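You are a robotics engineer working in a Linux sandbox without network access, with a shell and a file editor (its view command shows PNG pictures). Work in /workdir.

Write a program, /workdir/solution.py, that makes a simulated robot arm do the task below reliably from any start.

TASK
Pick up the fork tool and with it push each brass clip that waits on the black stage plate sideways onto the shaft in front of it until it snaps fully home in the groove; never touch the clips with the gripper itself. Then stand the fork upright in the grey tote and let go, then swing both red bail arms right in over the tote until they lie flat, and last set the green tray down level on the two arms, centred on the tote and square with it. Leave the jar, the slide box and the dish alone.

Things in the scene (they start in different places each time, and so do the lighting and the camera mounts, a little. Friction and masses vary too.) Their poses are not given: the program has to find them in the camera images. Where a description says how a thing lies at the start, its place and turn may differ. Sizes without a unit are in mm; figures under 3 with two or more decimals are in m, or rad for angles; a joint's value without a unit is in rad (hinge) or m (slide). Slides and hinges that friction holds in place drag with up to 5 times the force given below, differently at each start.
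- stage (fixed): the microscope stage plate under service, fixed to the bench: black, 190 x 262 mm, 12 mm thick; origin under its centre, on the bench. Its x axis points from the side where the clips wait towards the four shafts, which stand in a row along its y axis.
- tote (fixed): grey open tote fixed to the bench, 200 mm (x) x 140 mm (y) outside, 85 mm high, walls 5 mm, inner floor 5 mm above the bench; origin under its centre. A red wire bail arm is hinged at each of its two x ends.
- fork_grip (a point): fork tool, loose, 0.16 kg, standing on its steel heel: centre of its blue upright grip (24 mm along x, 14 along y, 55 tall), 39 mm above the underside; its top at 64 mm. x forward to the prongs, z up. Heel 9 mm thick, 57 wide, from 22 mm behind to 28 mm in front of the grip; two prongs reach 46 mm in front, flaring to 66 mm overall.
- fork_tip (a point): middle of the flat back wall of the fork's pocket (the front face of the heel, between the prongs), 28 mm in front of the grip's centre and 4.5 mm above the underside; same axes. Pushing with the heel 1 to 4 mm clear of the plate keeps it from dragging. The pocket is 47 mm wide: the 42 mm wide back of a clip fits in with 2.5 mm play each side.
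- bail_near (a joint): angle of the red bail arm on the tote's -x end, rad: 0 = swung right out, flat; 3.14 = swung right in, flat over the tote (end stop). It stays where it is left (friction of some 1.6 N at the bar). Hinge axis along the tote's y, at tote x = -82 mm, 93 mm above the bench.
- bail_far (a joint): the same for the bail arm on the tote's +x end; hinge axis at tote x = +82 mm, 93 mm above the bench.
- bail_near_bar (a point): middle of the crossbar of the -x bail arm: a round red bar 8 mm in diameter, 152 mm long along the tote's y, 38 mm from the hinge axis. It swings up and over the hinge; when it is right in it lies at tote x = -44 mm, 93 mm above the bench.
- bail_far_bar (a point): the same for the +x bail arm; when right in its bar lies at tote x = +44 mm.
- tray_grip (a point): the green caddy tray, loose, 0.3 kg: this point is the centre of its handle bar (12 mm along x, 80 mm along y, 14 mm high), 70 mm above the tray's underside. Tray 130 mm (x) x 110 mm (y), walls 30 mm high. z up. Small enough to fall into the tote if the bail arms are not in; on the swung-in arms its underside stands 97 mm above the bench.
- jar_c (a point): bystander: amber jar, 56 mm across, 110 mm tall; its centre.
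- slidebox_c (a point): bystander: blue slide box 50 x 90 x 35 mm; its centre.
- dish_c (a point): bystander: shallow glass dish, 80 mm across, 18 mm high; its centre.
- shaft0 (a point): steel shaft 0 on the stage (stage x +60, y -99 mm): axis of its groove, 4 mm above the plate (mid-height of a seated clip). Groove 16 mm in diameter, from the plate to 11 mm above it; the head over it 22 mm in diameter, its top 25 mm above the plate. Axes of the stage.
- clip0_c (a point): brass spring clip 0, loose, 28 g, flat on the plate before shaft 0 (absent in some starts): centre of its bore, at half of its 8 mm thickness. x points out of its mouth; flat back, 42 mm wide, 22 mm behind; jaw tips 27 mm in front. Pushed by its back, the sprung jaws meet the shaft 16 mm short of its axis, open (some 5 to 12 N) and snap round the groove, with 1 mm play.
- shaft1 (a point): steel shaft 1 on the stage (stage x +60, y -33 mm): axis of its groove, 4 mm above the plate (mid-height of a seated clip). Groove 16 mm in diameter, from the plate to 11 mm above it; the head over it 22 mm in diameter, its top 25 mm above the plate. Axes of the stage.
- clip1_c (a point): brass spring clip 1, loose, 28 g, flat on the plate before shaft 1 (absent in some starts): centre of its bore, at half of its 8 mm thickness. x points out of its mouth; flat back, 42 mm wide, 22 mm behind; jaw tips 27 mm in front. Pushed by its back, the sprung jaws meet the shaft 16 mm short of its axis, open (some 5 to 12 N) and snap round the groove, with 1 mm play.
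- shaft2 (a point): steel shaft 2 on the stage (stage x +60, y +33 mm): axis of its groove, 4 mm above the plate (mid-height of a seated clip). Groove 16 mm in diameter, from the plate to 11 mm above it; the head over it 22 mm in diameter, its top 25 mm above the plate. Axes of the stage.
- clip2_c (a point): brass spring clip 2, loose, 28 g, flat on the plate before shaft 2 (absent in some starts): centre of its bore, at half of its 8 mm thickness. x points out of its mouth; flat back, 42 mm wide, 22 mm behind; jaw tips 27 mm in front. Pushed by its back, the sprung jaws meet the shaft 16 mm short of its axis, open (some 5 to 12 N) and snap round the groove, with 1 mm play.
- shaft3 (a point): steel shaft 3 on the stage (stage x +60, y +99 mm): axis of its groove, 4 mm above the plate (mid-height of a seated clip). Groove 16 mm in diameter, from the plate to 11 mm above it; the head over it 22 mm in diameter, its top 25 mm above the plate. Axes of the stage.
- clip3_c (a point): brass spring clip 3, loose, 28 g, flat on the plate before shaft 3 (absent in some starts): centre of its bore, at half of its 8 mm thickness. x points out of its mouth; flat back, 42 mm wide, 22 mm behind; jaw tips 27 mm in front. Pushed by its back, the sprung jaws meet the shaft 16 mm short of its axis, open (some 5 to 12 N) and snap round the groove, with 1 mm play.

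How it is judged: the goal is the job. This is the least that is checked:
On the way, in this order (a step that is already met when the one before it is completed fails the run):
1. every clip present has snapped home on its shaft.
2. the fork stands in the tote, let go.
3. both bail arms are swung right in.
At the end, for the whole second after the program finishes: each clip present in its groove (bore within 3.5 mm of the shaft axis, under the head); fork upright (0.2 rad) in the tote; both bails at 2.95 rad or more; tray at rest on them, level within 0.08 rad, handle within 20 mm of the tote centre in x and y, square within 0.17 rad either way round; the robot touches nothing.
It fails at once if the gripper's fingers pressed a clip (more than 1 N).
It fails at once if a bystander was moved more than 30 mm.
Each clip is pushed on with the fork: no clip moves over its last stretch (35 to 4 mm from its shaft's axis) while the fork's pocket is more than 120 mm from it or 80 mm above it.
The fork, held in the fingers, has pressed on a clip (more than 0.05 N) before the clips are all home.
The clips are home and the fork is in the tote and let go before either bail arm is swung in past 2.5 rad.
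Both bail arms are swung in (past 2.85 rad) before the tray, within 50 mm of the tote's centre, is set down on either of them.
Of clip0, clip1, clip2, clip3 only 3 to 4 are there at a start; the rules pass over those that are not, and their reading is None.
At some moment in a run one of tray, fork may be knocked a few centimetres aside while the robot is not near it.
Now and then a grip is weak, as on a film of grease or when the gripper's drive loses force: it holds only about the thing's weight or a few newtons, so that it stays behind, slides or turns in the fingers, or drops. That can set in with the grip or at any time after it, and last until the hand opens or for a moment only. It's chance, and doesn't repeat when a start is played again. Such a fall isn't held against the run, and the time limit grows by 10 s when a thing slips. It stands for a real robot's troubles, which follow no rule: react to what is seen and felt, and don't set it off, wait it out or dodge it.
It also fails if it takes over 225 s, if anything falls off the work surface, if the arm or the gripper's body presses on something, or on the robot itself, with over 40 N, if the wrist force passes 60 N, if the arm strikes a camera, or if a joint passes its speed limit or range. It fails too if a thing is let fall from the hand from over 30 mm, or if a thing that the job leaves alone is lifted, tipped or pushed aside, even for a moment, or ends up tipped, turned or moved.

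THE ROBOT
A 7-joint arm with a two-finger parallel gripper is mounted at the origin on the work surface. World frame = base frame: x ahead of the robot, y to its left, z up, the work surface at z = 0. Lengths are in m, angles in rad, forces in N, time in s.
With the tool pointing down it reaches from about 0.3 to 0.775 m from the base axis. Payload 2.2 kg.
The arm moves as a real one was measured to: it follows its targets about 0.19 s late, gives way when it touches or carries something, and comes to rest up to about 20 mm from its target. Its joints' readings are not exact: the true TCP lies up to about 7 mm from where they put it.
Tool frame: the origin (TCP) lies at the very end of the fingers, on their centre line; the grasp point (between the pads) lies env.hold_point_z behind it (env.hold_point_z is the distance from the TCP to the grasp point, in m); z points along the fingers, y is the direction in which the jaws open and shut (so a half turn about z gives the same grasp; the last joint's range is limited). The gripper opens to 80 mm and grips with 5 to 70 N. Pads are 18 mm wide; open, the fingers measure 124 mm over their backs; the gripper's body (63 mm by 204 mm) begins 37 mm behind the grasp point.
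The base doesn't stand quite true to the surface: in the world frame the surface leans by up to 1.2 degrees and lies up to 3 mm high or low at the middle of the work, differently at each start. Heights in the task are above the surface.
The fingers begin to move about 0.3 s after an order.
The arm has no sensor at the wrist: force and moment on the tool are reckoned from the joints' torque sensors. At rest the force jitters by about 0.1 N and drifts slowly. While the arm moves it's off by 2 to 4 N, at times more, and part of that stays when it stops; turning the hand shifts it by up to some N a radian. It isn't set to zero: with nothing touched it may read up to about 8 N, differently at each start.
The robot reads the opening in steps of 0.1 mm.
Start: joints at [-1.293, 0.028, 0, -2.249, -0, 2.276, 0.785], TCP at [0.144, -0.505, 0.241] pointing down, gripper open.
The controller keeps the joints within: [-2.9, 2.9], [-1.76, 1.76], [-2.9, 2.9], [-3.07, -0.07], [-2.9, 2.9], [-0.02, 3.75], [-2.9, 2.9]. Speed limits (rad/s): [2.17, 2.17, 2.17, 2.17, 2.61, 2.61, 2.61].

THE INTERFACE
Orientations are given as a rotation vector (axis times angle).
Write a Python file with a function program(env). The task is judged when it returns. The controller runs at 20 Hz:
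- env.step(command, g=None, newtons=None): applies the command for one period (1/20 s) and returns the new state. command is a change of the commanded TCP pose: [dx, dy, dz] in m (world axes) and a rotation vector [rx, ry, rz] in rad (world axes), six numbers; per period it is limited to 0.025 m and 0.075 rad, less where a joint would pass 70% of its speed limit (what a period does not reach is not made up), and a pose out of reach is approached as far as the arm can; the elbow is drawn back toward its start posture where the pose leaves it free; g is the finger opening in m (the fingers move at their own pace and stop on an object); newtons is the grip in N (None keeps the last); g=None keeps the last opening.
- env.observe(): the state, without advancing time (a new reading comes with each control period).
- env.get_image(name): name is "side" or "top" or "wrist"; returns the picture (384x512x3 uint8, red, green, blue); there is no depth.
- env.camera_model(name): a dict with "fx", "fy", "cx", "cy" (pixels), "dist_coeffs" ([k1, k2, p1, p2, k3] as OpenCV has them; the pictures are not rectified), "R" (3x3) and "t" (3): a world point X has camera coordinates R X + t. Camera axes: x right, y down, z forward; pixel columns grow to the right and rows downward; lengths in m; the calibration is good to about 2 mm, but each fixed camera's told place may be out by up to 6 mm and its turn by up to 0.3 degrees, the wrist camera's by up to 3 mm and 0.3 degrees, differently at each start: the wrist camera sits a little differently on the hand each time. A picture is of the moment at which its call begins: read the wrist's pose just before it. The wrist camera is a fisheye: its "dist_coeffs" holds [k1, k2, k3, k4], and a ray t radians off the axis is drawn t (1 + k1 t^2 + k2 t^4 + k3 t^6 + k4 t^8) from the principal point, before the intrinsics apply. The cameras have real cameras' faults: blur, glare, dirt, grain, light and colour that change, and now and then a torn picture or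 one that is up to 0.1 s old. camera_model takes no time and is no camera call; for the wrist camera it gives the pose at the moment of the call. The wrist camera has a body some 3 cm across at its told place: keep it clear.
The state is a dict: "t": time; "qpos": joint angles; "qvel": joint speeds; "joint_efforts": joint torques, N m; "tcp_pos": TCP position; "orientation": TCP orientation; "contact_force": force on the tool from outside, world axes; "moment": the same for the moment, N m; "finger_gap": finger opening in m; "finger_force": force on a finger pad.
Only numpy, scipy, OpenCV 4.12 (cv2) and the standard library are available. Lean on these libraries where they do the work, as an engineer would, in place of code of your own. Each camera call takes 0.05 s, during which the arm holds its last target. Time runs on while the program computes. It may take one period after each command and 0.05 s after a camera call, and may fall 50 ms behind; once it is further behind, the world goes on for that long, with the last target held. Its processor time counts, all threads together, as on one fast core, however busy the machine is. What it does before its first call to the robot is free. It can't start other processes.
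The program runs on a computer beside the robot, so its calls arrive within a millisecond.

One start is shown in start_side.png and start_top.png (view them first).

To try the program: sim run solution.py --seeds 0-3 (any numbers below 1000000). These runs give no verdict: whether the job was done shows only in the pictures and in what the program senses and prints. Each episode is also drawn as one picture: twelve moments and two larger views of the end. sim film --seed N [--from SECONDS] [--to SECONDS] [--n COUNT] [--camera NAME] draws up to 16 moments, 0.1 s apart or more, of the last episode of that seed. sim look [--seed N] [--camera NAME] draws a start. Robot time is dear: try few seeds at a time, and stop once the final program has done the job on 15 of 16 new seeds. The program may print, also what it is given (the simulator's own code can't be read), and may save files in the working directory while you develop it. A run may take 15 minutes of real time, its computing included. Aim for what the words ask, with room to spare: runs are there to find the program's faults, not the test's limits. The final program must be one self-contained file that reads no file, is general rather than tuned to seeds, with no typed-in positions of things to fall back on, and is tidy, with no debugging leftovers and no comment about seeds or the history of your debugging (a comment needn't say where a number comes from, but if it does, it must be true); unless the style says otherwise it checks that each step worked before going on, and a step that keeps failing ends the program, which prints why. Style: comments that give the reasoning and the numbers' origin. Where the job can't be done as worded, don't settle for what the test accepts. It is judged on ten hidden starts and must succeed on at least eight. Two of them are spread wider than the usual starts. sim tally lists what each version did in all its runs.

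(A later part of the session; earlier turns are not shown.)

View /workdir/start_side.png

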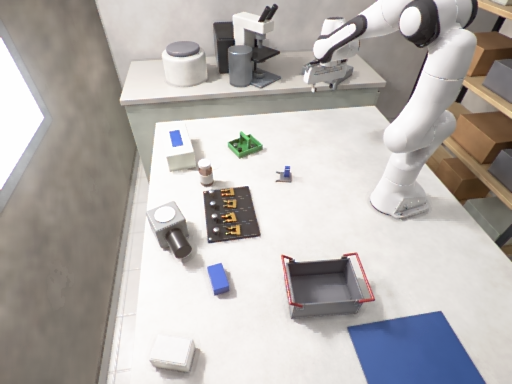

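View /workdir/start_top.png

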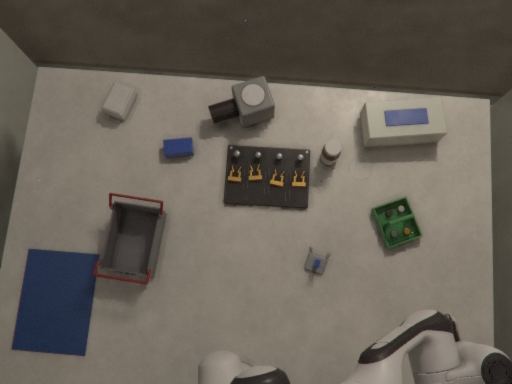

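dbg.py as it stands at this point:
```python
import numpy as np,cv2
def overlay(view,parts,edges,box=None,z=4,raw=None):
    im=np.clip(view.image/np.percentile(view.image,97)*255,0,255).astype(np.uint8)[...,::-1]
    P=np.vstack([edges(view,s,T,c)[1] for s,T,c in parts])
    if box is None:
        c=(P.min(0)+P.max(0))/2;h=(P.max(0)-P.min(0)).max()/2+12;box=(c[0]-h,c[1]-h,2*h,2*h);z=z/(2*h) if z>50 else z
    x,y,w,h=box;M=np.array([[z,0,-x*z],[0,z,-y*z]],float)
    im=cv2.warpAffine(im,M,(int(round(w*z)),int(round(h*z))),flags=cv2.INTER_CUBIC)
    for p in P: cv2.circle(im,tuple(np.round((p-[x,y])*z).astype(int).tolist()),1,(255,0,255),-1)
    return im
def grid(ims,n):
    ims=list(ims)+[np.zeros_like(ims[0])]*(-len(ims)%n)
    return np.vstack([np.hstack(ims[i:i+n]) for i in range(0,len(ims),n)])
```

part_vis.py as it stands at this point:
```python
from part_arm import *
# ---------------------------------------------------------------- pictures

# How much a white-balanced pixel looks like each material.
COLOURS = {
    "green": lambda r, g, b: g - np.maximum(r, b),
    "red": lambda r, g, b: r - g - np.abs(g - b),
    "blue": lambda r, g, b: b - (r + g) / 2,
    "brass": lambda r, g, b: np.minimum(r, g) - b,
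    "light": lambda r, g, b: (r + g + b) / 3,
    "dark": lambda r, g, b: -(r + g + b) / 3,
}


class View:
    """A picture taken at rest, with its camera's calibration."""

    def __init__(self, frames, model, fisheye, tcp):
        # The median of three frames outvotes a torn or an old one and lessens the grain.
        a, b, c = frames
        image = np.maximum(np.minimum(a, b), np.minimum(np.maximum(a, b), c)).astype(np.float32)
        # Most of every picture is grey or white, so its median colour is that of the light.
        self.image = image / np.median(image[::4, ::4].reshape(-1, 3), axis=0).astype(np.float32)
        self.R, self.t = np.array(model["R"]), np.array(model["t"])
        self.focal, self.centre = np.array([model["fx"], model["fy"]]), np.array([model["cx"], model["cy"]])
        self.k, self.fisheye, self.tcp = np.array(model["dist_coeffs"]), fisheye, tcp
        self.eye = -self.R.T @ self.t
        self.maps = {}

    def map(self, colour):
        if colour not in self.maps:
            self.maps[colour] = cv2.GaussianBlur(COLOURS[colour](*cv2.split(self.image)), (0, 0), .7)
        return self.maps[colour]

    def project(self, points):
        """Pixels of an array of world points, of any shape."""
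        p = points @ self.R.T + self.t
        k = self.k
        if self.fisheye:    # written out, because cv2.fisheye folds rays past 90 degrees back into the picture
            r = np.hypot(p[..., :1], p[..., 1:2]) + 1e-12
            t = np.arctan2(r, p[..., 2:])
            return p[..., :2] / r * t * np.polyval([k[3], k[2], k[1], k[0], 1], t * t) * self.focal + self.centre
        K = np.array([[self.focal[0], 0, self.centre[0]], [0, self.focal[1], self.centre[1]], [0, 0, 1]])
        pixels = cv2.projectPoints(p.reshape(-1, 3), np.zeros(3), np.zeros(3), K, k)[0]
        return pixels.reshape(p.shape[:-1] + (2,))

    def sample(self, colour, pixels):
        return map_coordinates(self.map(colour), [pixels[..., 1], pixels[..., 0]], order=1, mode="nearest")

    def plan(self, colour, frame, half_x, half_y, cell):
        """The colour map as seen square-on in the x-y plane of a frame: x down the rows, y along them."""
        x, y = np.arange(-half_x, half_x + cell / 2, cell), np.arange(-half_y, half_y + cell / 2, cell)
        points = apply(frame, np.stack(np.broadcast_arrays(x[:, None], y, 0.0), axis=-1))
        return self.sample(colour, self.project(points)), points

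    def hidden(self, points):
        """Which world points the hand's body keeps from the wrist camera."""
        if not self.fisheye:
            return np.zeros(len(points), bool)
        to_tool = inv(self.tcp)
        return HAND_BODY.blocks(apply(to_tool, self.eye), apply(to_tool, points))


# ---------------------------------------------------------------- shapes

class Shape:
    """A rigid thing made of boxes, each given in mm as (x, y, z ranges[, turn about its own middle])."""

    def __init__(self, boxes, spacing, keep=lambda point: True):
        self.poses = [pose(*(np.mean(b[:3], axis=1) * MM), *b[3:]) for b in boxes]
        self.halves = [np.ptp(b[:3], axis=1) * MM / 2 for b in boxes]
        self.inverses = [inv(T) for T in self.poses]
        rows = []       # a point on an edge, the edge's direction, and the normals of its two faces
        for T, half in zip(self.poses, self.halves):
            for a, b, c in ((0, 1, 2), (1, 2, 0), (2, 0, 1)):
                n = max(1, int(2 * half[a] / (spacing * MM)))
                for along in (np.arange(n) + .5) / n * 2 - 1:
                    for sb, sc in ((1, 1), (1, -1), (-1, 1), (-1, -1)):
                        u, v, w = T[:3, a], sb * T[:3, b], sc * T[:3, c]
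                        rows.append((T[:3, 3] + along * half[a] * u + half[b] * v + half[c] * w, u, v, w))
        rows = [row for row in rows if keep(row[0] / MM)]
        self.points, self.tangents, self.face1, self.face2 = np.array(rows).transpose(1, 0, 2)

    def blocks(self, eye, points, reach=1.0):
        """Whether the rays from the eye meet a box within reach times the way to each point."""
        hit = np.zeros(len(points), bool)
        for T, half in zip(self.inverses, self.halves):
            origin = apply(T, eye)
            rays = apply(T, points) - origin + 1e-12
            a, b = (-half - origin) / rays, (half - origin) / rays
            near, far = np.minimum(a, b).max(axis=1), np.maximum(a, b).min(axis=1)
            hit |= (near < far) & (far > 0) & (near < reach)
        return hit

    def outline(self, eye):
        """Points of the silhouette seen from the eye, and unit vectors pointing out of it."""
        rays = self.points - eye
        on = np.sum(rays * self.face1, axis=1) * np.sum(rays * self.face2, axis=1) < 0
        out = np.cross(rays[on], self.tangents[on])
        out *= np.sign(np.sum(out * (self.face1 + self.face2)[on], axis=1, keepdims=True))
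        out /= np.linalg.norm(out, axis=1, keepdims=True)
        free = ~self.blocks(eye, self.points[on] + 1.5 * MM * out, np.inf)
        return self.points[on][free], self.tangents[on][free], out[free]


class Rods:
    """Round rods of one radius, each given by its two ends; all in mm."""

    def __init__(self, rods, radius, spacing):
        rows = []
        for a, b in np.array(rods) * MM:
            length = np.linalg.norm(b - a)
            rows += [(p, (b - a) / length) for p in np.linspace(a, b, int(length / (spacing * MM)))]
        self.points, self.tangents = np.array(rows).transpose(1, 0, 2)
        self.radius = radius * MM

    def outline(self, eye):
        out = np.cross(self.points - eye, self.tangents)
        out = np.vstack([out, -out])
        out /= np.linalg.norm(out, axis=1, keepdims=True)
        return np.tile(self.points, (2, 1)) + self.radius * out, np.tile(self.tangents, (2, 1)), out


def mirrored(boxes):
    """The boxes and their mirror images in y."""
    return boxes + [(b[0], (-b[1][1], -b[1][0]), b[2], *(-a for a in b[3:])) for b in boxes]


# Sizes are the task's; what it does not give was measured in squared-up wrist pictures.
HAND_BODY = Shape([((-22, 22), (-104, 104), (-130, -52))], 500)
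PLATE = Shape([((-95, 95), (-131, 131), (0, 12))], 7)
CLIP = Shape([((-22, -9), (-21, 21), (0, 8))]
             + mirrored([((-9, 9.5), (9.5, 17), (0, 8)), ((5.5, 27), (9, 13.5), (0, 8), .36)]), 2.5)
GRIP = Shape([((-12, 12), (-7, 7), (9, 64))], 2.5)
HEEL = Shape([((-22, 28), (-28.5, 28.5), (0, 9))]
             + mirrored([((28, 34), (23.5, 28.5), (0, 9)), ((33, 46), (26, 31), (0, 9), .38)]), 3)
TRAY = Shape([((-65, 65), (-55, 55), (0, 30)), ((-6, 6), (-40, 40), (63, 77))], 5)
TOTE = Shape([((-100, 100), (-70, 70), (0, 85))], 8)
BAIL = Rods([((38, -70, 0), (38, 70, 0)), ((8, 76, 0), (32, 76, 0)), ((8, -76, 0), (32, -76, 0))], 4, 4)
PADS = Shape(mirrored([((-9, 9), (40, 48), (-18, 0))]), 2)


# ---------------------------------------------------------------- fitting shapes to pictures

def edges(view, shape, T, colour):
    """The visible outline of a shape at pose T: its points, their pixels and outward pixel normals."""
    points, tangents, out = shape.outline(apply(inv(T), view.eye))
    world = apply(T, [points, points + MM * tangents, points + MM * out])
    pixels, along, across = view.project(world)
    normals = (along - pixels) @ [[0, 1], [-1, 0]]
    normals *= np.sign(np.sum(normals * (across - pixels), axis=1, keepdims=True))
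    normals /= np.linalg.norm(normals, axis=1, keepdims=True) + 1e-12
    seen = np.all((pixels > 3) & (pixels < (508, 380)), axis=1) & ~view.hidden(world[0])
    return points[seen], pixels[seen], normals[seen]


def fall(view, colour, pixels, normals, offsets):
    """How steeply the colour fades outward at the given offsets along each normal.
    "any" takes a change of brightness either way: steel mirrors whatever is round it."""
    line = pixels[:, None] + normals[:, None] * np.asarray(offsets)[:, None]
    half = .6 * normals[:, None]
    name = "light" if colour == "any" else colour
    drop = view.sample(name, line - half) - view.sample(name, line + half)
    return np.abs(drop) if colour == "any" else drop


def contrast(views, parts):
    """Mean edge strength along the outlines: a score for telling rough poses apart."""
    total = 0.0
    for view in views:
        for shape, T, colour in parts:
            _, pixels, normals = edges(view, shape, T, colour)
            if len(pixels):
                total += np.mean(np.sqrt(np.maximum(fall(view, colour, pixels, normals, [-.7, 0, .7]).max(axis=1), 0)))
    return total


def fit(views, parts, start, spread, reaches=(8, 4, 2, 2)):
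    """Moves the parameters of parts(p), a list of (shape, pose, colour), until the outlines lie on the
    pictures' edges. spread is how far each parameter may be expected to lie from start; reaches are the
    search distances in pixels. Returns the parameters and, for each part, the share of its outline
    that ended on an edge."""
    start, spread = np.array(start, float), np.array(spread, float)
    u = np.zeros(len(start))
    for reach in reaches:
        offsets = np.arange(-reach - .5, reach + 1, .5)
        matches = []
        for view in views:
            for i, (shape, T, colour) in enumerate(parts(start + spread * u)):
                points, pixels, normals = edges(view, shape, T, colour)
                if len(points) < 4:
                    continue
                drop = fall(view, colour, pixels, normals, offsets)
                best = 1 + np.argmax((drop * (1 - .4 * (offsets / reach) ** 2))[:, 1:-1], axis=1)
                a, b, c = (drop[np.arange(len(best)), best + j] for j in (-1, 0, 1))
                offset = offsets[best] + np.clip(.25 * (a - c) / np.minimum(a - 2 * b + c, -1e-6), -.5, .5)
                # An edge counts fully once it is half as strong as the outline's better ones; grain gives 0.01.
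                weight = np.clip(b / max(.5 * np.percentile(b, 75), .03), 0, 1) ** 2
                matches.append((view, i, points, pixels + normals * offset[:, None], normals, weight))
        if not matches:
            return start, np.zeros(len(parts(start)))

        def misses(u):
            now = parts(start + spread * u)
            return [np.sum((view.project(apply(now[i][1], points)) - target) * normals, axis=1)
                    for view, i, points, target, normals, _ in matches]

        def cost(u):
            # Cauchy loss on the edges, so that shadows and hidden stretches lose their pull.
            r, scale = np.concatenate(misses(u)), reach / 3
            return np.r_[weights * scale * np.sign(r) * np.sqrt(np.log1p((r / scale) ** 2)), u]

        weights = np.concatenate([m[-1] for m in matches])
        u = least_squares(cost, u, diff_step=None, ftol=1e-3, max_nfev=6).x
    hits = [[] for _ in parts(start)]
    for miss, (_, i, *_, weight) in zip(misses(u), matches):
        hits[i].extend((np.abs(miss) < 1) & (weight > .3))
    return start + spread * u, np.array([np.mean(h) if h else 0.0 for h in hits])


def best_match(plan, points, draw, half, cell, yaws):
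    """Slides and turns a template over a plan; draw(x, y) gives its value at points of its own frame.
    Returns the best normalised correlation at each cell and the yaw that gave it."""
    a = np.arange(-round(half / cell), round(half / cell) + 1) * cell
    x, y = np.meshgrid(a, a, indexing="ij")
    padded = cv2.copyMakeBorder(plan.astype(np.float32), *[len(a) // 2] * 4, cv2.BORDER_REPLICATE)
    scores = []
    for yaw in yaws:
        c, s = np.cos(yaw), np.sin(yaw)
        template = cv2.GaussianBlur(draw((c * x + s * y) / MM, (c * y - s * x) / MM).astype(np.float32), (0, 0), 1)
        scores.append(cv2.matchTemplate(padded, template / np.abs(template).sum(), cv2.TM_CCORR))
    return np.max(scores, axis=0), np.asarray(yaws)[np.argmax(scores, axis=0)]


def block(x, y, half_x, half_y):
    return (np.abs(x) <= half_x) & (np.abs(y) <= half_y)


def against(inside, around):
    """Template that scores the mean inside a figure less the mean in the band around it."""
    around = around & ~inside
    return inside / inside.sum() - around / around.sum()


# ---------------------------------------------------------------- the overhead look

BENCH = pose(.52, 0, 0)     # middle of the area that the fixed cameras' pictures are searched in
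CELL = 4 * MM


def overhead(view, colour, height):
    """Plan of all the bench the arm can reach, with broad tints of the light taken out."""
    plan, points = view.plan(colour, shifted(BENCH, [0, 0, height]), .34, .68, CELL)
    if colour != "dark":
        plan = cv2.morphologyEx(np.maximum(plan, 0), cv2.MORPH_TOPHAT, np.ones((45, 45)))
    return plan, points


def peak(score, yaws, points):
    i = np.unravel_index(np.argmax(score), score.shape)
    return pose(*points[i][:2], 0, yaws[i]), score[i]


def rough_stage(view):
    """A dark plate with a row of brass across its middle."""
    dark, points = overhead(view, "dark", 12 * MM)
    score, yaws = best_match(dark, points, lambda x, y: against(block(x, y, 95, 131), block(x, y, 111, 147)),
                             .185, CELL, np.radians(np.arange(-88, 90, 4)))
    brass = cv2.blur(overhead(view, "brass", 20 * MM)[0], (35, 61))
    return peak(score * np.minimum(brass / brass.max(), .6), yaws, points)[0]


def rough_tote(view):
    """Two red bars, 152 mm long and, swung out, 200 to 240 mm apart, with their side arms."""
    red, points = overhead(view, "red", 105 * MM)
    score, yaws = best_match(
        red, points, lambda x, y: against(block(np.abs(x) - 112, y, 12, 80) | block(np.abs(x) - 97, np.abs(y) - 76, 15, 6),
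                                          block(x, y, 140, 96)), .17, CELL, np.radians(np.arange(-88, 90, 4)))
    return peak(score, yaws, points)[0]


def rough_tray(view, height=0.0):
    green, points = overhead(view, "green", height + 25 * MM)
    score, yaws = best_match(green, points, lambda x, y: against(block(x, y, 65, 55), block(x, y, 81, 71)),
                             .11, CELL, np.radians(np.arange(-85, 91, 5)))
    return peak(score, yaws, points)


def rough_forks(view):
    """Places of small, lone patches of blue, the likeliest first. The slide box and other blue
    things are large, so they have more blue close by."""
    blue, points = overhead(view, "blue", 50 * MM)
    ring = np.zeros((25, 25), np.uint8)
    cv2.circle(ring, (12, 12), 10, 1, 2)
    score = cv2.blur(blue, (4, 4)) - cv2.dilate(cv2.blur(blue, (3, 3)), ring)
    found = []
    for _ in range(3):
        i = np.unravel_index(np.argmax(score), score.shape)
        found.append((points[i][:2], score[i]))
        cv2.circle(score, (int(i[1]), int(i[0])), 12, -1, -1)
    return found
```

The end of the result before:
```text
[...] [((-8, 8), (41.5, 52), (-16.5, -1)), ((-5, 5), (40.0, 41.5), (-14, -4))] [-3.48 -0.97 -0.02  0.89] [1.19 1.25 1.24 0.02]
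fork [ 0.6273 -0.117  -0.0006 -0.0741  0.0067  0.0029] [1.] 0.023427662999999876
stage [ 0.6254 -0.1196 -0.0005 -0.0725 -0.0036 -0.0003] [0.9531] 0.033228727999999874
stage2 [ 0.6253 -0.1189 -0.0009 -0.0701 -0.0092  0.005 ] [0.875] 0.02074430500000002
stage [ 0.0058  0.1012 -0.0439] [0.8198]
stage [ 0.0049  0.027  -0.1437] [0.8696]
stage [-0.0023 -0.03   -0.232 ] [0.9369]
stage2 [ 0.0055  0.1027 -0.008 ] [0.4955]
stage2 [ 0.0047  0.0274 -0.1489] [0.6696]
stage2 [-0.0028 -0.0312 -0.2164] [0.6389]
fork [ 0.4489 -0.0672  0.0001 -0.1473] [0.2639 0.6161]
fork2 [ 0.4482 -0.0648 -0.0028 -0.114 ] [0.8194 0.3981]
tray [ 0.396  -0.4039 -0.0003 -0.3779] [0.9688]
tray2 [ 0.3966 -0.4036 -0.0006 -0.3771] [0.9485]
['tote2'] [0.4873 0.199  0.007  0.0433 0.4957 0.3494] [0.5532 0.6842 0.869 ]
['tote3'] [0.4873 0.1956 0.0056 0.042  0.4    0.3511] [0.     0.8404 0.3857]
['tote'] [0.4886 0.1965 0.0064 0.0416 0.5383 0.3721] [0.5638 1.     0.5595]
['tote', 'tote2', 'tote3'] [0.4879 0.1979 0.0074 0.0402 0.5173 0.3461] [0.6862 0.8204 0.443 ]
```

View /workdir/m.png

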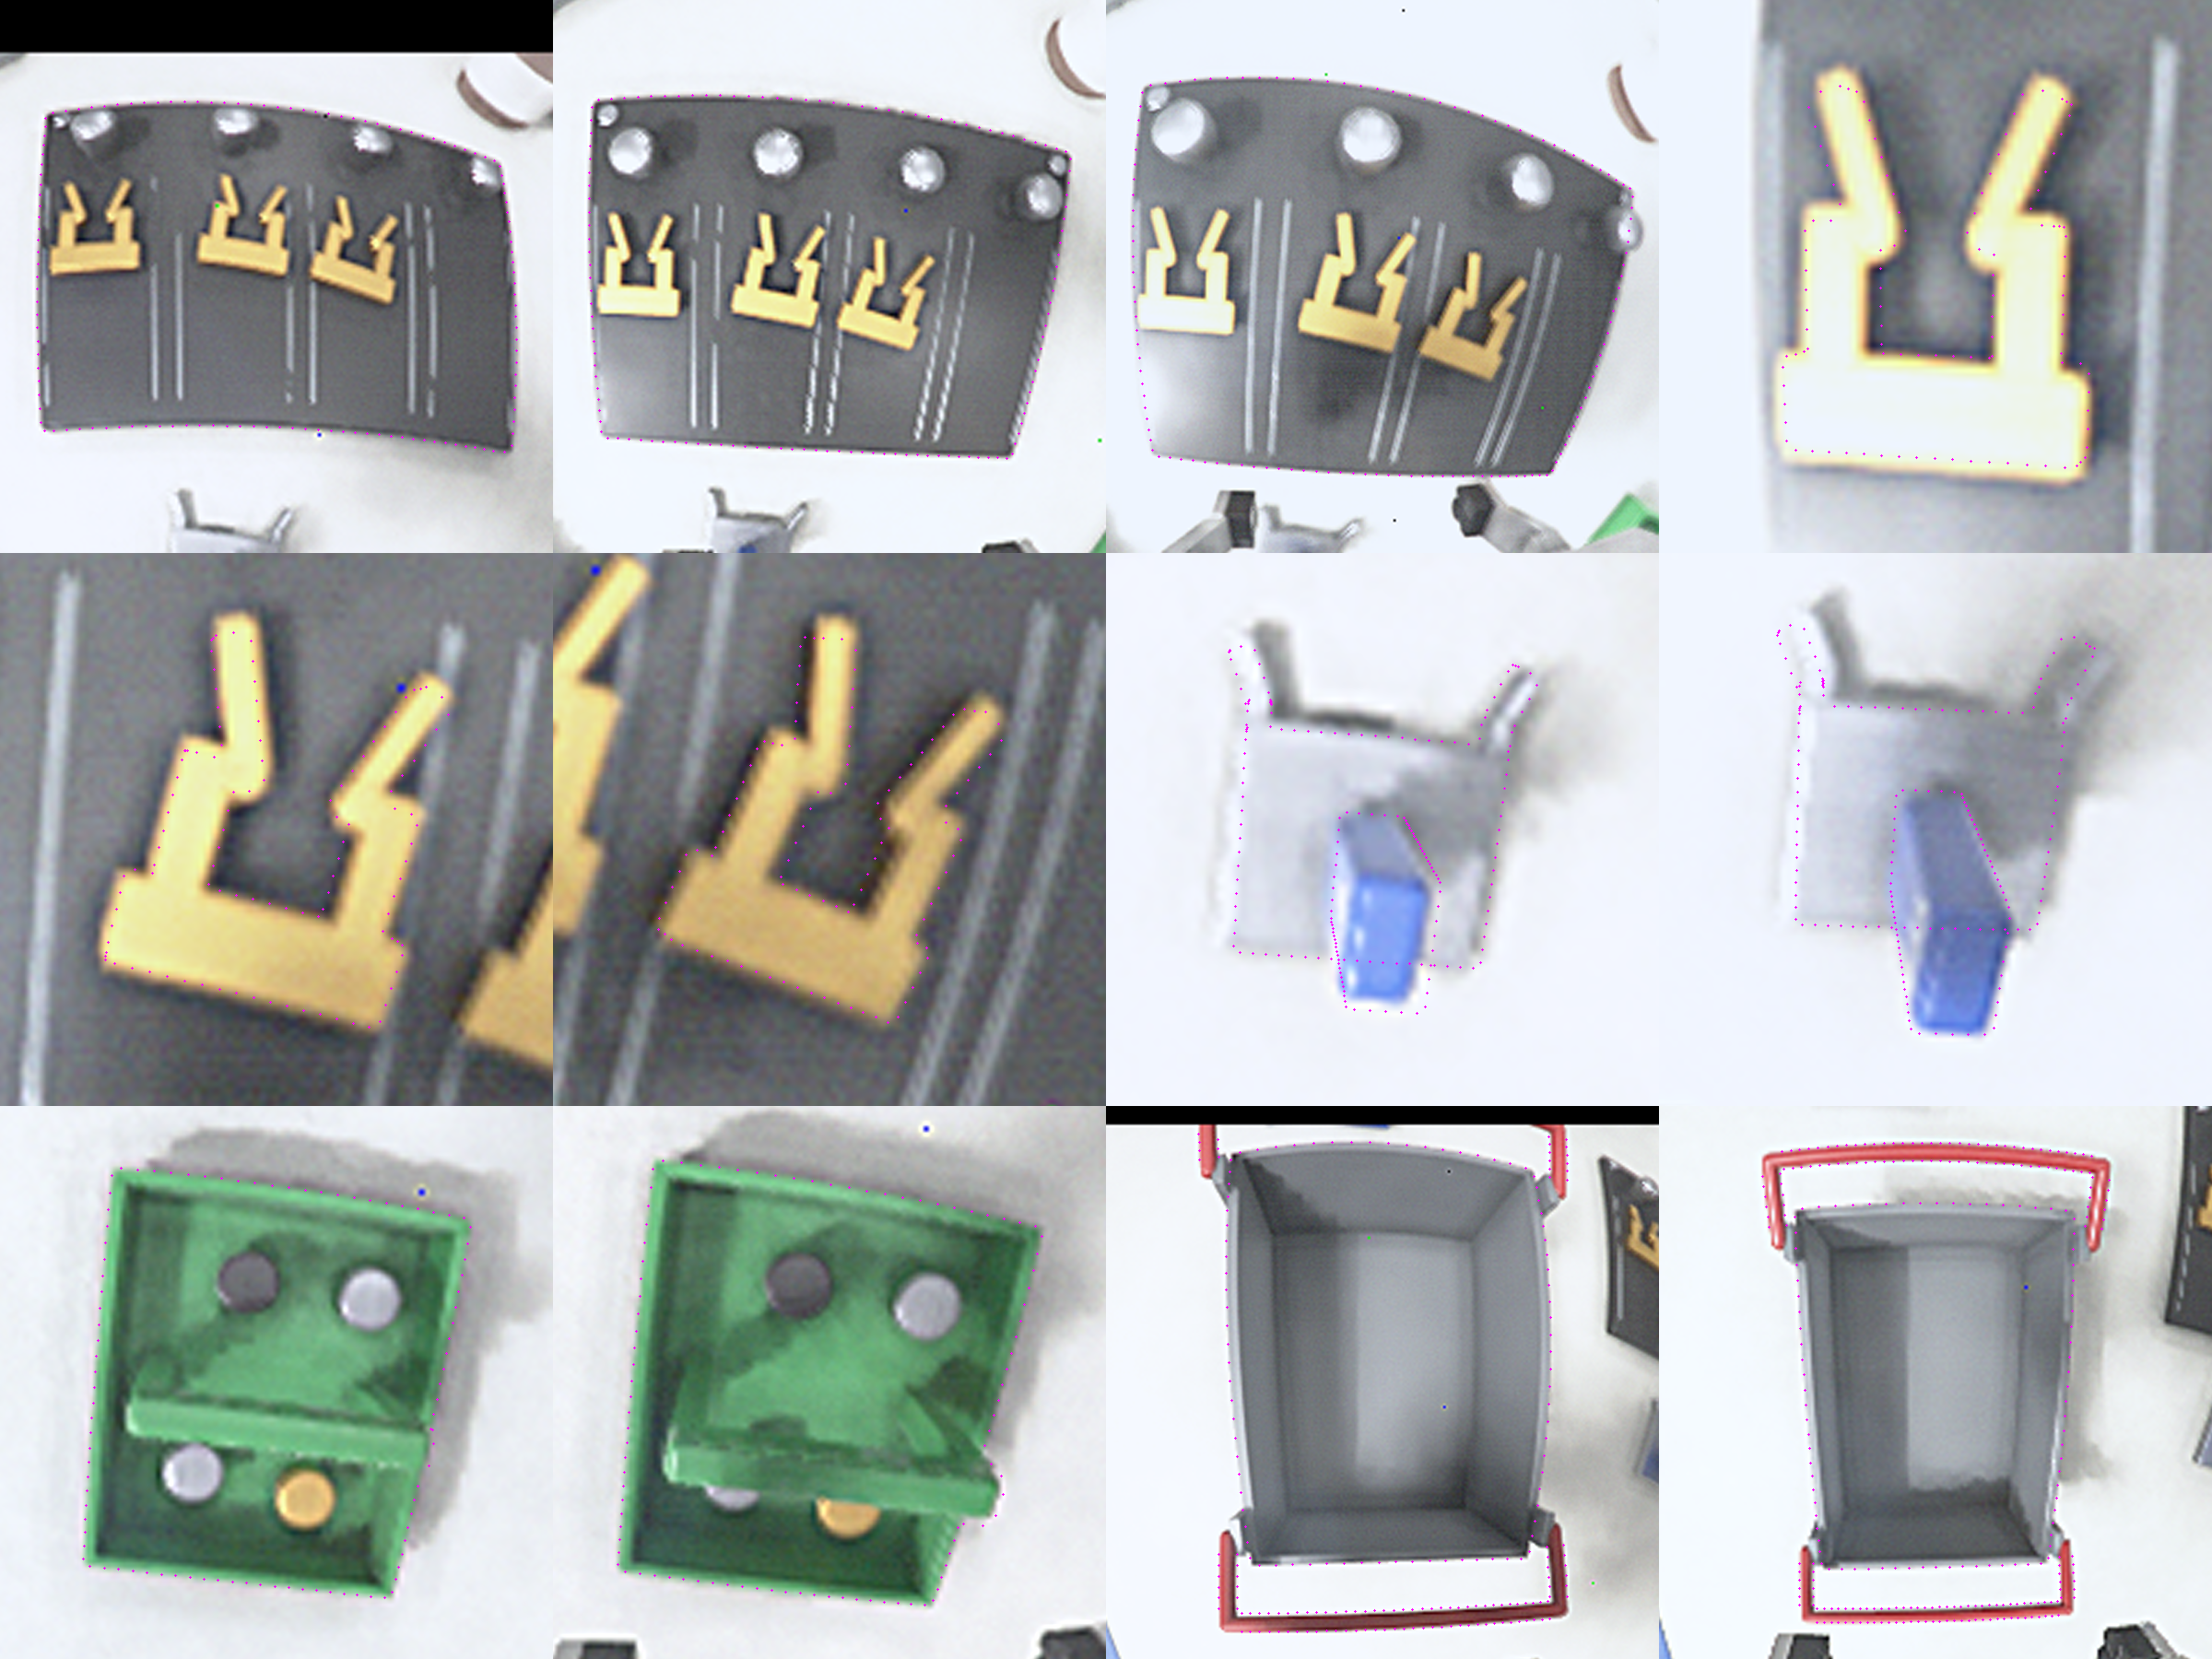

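```bash
cd /workdir; python3 - <<'E'
s=open('part_vis.py').read()
s=s.replace('''    u = np.zeros(len(start))
    for reach''','''    n = len(start)
    # Blur and blooming make a thing look fatter or thinner all round: one more unknown for each part.
    u = np.zeros(n + len(parts(start)))
    for reach''').replace("parts(start + spread * u)","parts(start + spread * u[:n])").replace("return start + spread * u, ","return start + spread * u[:n], ")
s=s.replace("* normals, axis=1)\n                    for view, i","* normals, axis=1) + bloom * u[n + i]\n                    for view, i")
s=s.replace("reaches=(8, 4, 2, 2)):","reaches=(8, 4, 2, 2), bloom=.3):").replace("diff_step=None, ","")
s=s.replace("        self.image = image / np.median","        image = image ** GAMMA\n        self.image = image / np.median").replace("class View:","GAMMA=1\nclass View:")
open('part_vis.py','w').write(s)
E
cat > t8.py <<'E'
import part_vis
from part_vis import *
from dbg import *
import pickle,time
np.set_printoptions(precision=4,suppress=True,linewidth=170)
log,shots=pickle.load(open('d/p1.pkl','rb'))
def V(n):
    L=shots[n];s=L[1][2];T=np.eye(4);T[:3,:3]=Rotation.from_rotvec(s['orientation']).as_matrix();T[:3,3]=s['tcp_pos']
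    return View([l[0] for l in L],L[1][1],True,T)
for g in (1,2.2):
 part_vis.GAMMA=g
 for n in (['fork'],['stage'],['stage2'],['tote'],['fork','stage','stage2']):
  for bl in (.01,.3):
    v=[V(k) for k in n];parts=lambda p:[(PLATE,pose(*p),'dark')]
    p,q=fit(v,parts,[.632,-.12,0,-.07,0,0],[.02,.02,.01,.1,.02,.02],(12,6,3,2,2),bl);print(g,bl,n,p,q)
part_vis.GAMMA=1
ims=[]
for ya in (76,78,79,80,82):
  BAIL = Rods([((38, -70, 0), (38, 70, 0)), ((8, ya, 0), (32, ya, 0)), ((8, -ya, 0), (32, -ya, 0))], 4, 4)
  for n in (['tote2'],['tote'],['tote','tote2','tote3']):
    v=[V(k) for k in n]
    def parts(p):
        T=pose(*p[:4]);return [(BAIL,T@pose(-.082,0,.093,np.pi,-p[4]),'red'),(BAIL,T@pose(.082,0,.093,0,-p[5]),'red'),(TOTE,T,'dark')]
    p,q=fit(v,parts,[.496,.204,0,.07,.4,.4],[.01,.01,.005,.1,.5,.5],(12,8,4,2,2));print(ya,n,p,q)
    if ya==80 and len(n)==3: ims+=[overlay(w,parts(p),edges,z=700) for w in v]
for n in (['fork'],['fork2'],['fork','fork2']):
    v=[V(k) for k in n];parts=lambda p:[(GRIP,pose(*p),'blue'),(HEEL,pose(*p),'any')]
    p,q=fit(v,parts,[.46,-.06,0,-.15],[.01,.01,.003,.2],(6,3,2,2));print(n,p,q);ims.append(overlay(v[-1],parts(p),edges,z=700))
cv2.imwrite('m.png',grid(ims,3))
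E
python3 t8.py
```

View /workdir/m.png

```text
1 0.01 ['fork'] [ 0.6273 -0.117  -0.0006 -0.0741  0.0067  0.0029] [1.]
1 0.3 ['fork'] [ 0.6273 -0.1169 -0.0005 -0.0741  0.0065  0.0029] [1.]
1 0.01 ['stage'] [ 0.6254 -0.1196 -0.0005 -0.0725 -0.0036 -0.0003] [0.9531]
1 0.3 ['stage'] [ 0.6255 -0.1196  0.     -0.0728 -0.0018 -0.0002] [0.9609]
1 0.01 ['stage2'] [ 0.6253 -0.1189 -0.0009 -0.0701 -0.0092  0.005 ] [0.875]
1 0.3 ['stage2'] [ 0.6253 -0.1188 -0.0007 -0.0702 -0.0086  0.0051] [0.875]
1 0.01 ['tote'] [ 0.6318 -0.1248 -0.0003 -0.0742 -0.0041  0.0098] [0.9923]
1 0.3 ['tote'] [ 0.6317 -0.1247 -0.0001 -0.0742 -0.0042  0.0098] [0.9923]
1 0.01 ['fork', 'stage', 'stage2'] [ 0.6262 -0.118  -0.0008 -0.0722  0.0053  0.0032] [0.8756]
1 0.3 ['fork', 'stage', 'stage2'] [ 0.626  -0.118   0.     -0.0722  0.0024  0.003 ] [0.8627]
2.2 0.01 ['fork'] [ 0.6268 -0.1171  0.0004 -0.0737  0.0066  0.004 ] [0.9769]
2.2 0.3 ['fork'] [ 0.6269 -0.1171  0.0003 -0.0738  0.0068  0.004 ] [0.9769]
2.2 0.01 ['stage'] [ 0.6257 -0.1197  0.0002 -0.0724  0.0022 -0.0013] [1.]
2.2 0.3 ['stage'] [ 0.6257 -0.1196  0.0006 -0.0726  0.0026 -0.0014] [1.]
2.2 0.01 ['stage2'] [ 0.6253 -0.1187 -0.0004 -0.0704 -0.0088  0.0024] [0.9062]
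2.2 0.3 ['stage2'] [ 0.6253 -0.1186 -0.0002 -0.0707 -0.0089  0.0017] [0.8984]
2.2 0.01 ['tote'] [ 0.631  -0.1232  0.0017 -0.074  -0.0049  0.0084] [0.9923]
2.2 0.3 ['tote'] [ 0.631  -0.1231  0.0018 -0.074  -0.005   0.0084] [0.9923]
2.2 0.01 ['fork', 'stage', 'stage2'] [ 0.626  -0.1181 -0.0003 -0.0728  0.0018  0.0011] [0.8938]
2.2 0.3 ['fork', 'stage', 'stage2'] [ 0.6259 -0.1182  0.0001 -0.0725  0.0004  0.0011] [0.8808]
76 ['tote2'] [0.4873 0.1991 0.0077 0.0445 0.5114 0.3532] [1.     1.     0.8452]
76 ['tote'] [0.4883 0.1968 0.0074 0.0405 0.5349 0.3723] [1.     1.     0.5238]
76 ['tote', 'tote2', 'tote3'] [0.4878 0.1981 0.0083 0.0403 0.4718 0.3299] [0.9734 0.8689 0.4873]
78 ['tote2'] [0.4867 0.1988 0.0075 0.0456 0.4123 0.1849] [0.9681 0.6818 0.8214]
78 ['tote'] [0.4888 0.1962 0.0082 0.0421 0.5112 0.1723] [0.8723 0.9787 0.4405]
78 ['tote', 'tote2', 'tote3'] [0.4875 0.1982 0.0084 0.044  0.4071 0.3157] [0.8883 0.8068 0.4576]
79 ['tote2'] [0.4863 0.1988 0.0075 0.0456 0.3777 0.0903] [0.8723 0.52   0.6667]
79 ['tote'] [0.4892 0.1946 0.008  0.045  0.5737 0.1553] [0.8617 0.883  0.5595]
79 ['tote', 'tote2', 'tote3'] [0.4878 0.196  0.0079 0.0444 0.4945 0.3323] [0.8404 0.7246 0.4576]
80 ['tote2'] [ 0.4867  0.1977  0.0071  0.0531  0.4351 -0.0019] [0.8723 0.3333 0.5357]
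80 ['tote'] [0.4887 0.1932 0.0073 0.0427 0.5954 0.2636] [0.8617 0.883  0.5952]
80 ['tote', 'tote2', 'tote3'] [0.4879 0.1948 0.0081 0.0439 0.4966 0.3316] [0.8511 0.7427 0.4831]
82 ['tote2'] [ 0.4852  0.1957  0.0042  0.0509  0.5024 -0.0368] [0.8723 0.3684 0.8333]
82 ['tote'] [0.489  0.1922 0.0077 0.0411 0.5715 0.2022] [0.7979 0.8723 0.4643]
82 ['tote', 'tote2', 'tote3'] [0.4878 0.194  0.0083 0.0458 0.4479 0.3233] [0.8085 0.6923 0.4237]
['fork'] [ 0.4488 -0.0663 -0.0009 -0.1591] [0.7222 0.5982]
['fork2'] [ 0.4473 -0.0651 -0.0039 -0.1474] [0.8889 0.4865]
['fork', 'fork2'] [ 0.4482 -0.0657 -0.0022 -0.1434] [0.7361 0.5182]
```

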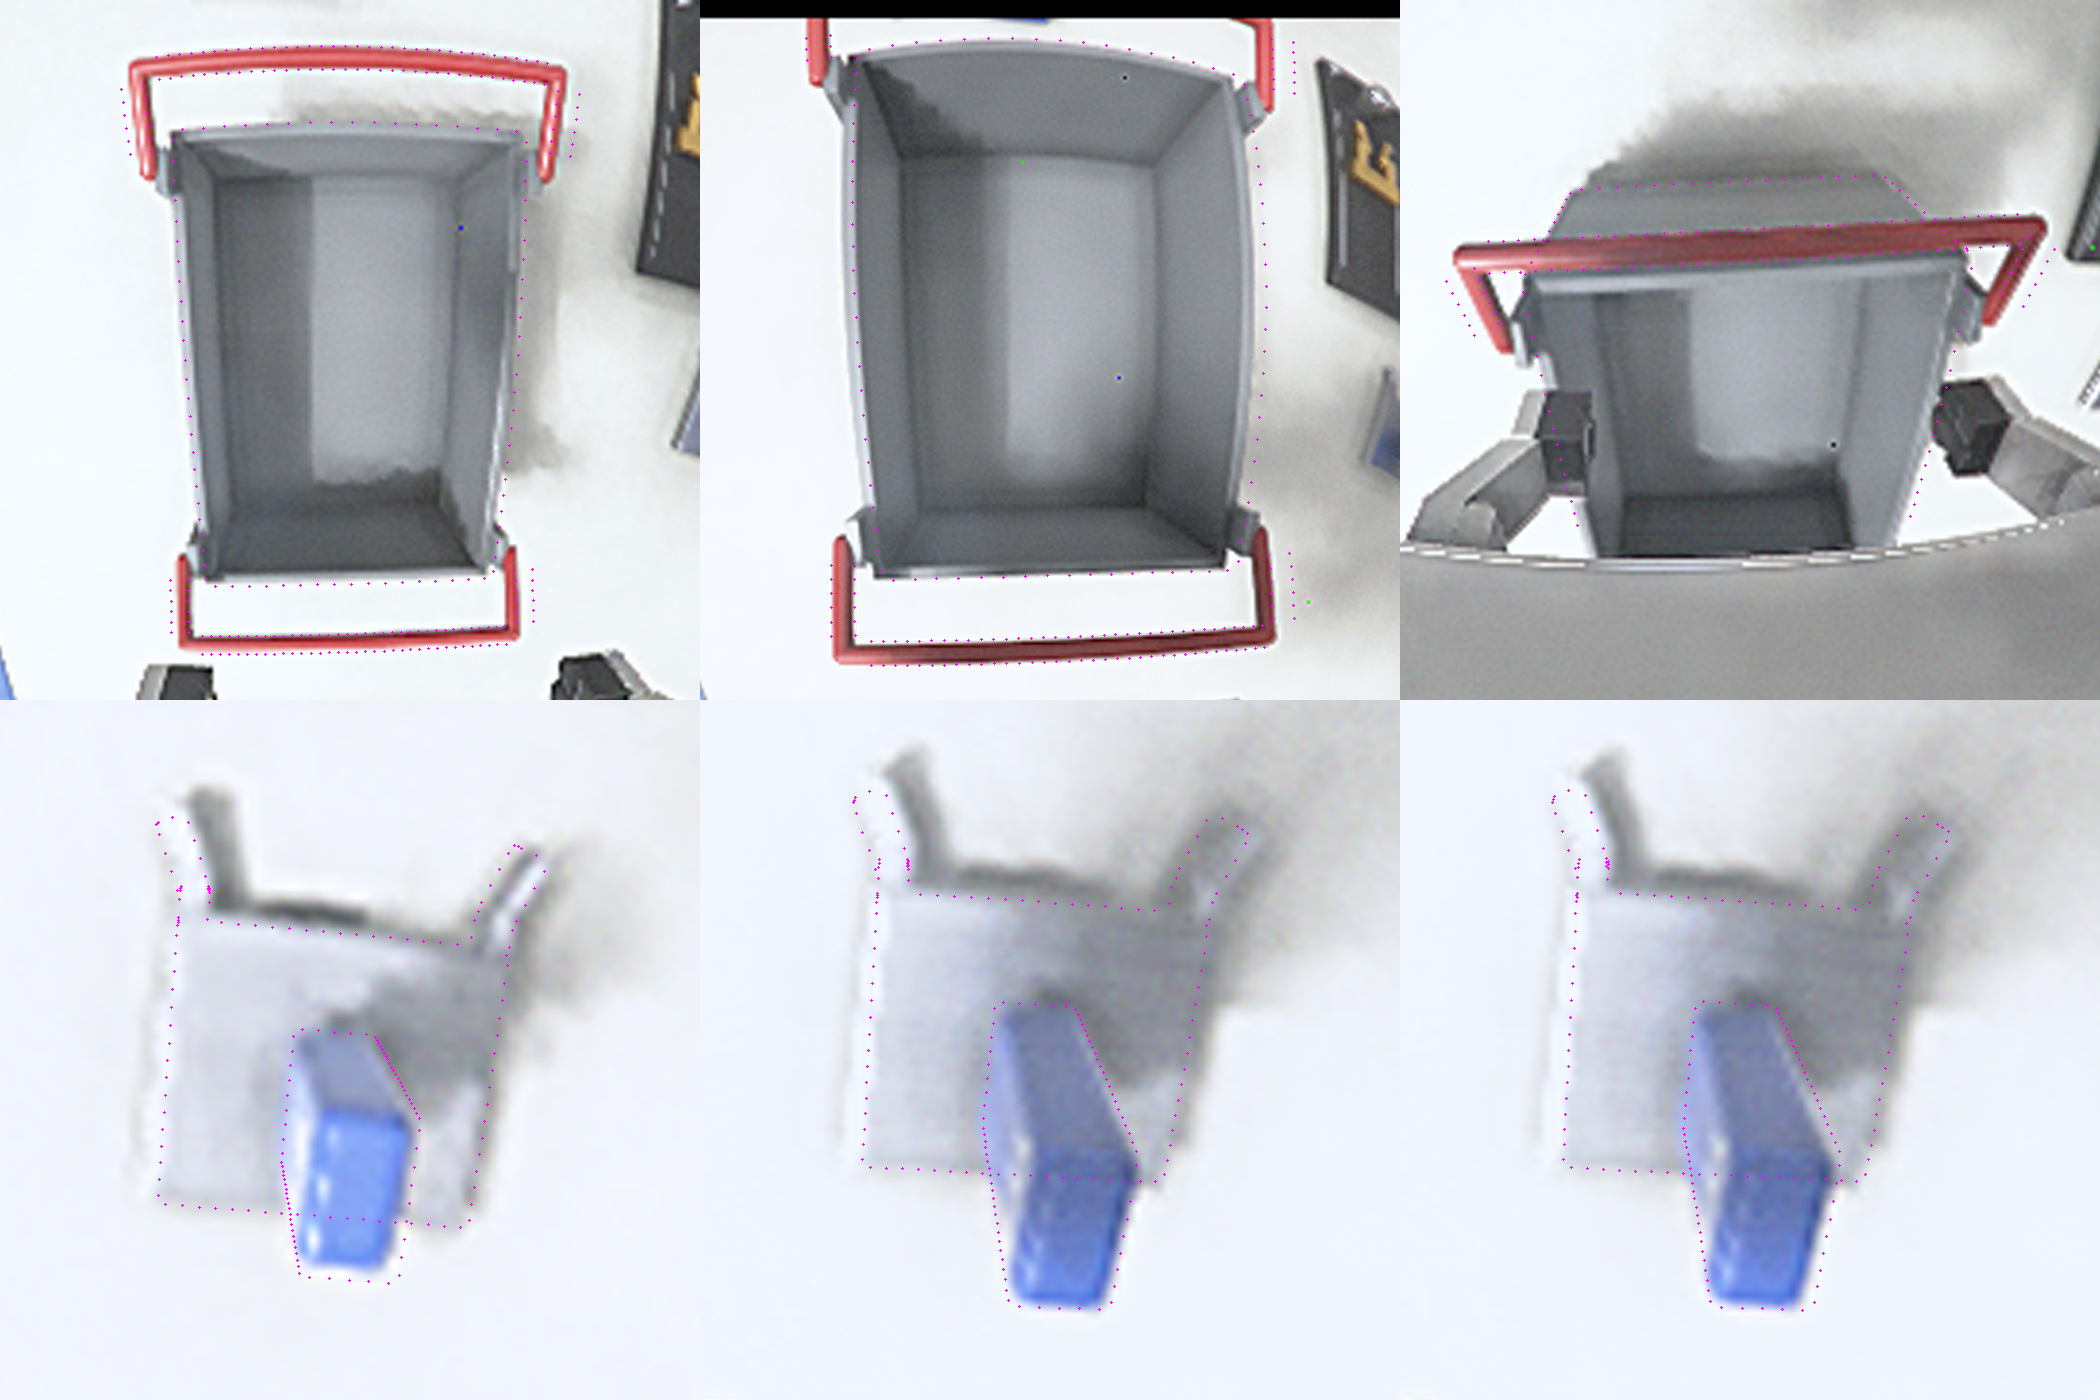

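```bash
cd /workdir; cat > t9.py <<'E'
exec(open('t8.py').read().split('for g in')[0])
vs=[V(k) for k in ['tote','tote2','tote3']]
BAR=Rods([((38,-70,0),(38,70,0))],4,4);ARM=Rods([((6,0,0),(32,0,0))],3,3)
def parts(p):
    T=pose(*p[:4],p[8],p[9]);out=[]
    for H in (T@pose(-p[7],0,.093,np.pi,-p[4]),T@pose(p[7],0,.093,0,-p[5])):
        out+=[(BAR,H,'red'),(ARM,H@pose(0,p[6]),'red'),(ARM,H@pose(0,-p[6]),'red')]
    return out
for sh in (1e-6,.005):
  p,q=fit(vs,parts,[.488,.198,0.007,.04,.5,.35,.076,.082,0,0],[.01,.01,.02,.1,.5,.5,.005,sh,.01,.01],(4,4,2,2,2));print(p,q)
ims=[overlay(w,parts(p),edges,z=700) for w in vs]
parts=lambda p:[(TOTE,pose(*p),'dark')]
for v in ([vs[0]],[vs[1]],vs):
  p,q=fit(v,parts,[.488,.198,0.0,.04],[.01,.01,.02,.1],(6,4,2,2,2));print(p,q)
ims+=[overlay(w,parts(p),edges,z=700) for w in vs]
for n in ('fork','fork2','stage'):
  p,q=fit([V(n)],parts,[.488,.198,0.0,.04],[.01,.01,.02,.1],(6,4,2,2,2));print(n,p,q)
cv2.imwrite('m.png',grid(ims,3))
E
python3 t9.py
```

View /workdir/m.png

```text
[0.4876 0.198  0.0088 0.0391 0.4217 0.3236 0.076  0.082  0.0014 0.0089] [1.     0.9375 0.6875 1.     0.575  0.6458]
[ 0.4876  0.1977  0.0069  0.0396  0.4759  0.3657  0.0765  0.0829 -0.0021  0.0075] [1.     0.9688 0.5938 1.     0.6    0.6458]
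[ 0.4863  0.1942 -0.0043  0.0401] [0.619]
[0.4878 0.1944 0.0066 0.0442] [0.6429]
[0.4893 0.1952 0.0056 0.0403] [0.395]
fork [0.4849 0.2015 0.0008 0.0456] [0.6827]
fork2 [0.4836 0.2033 0.0016 0.0539] [0.6429]
stage [0.491  0.1934 0.0021 0.0405] [0.381]
```

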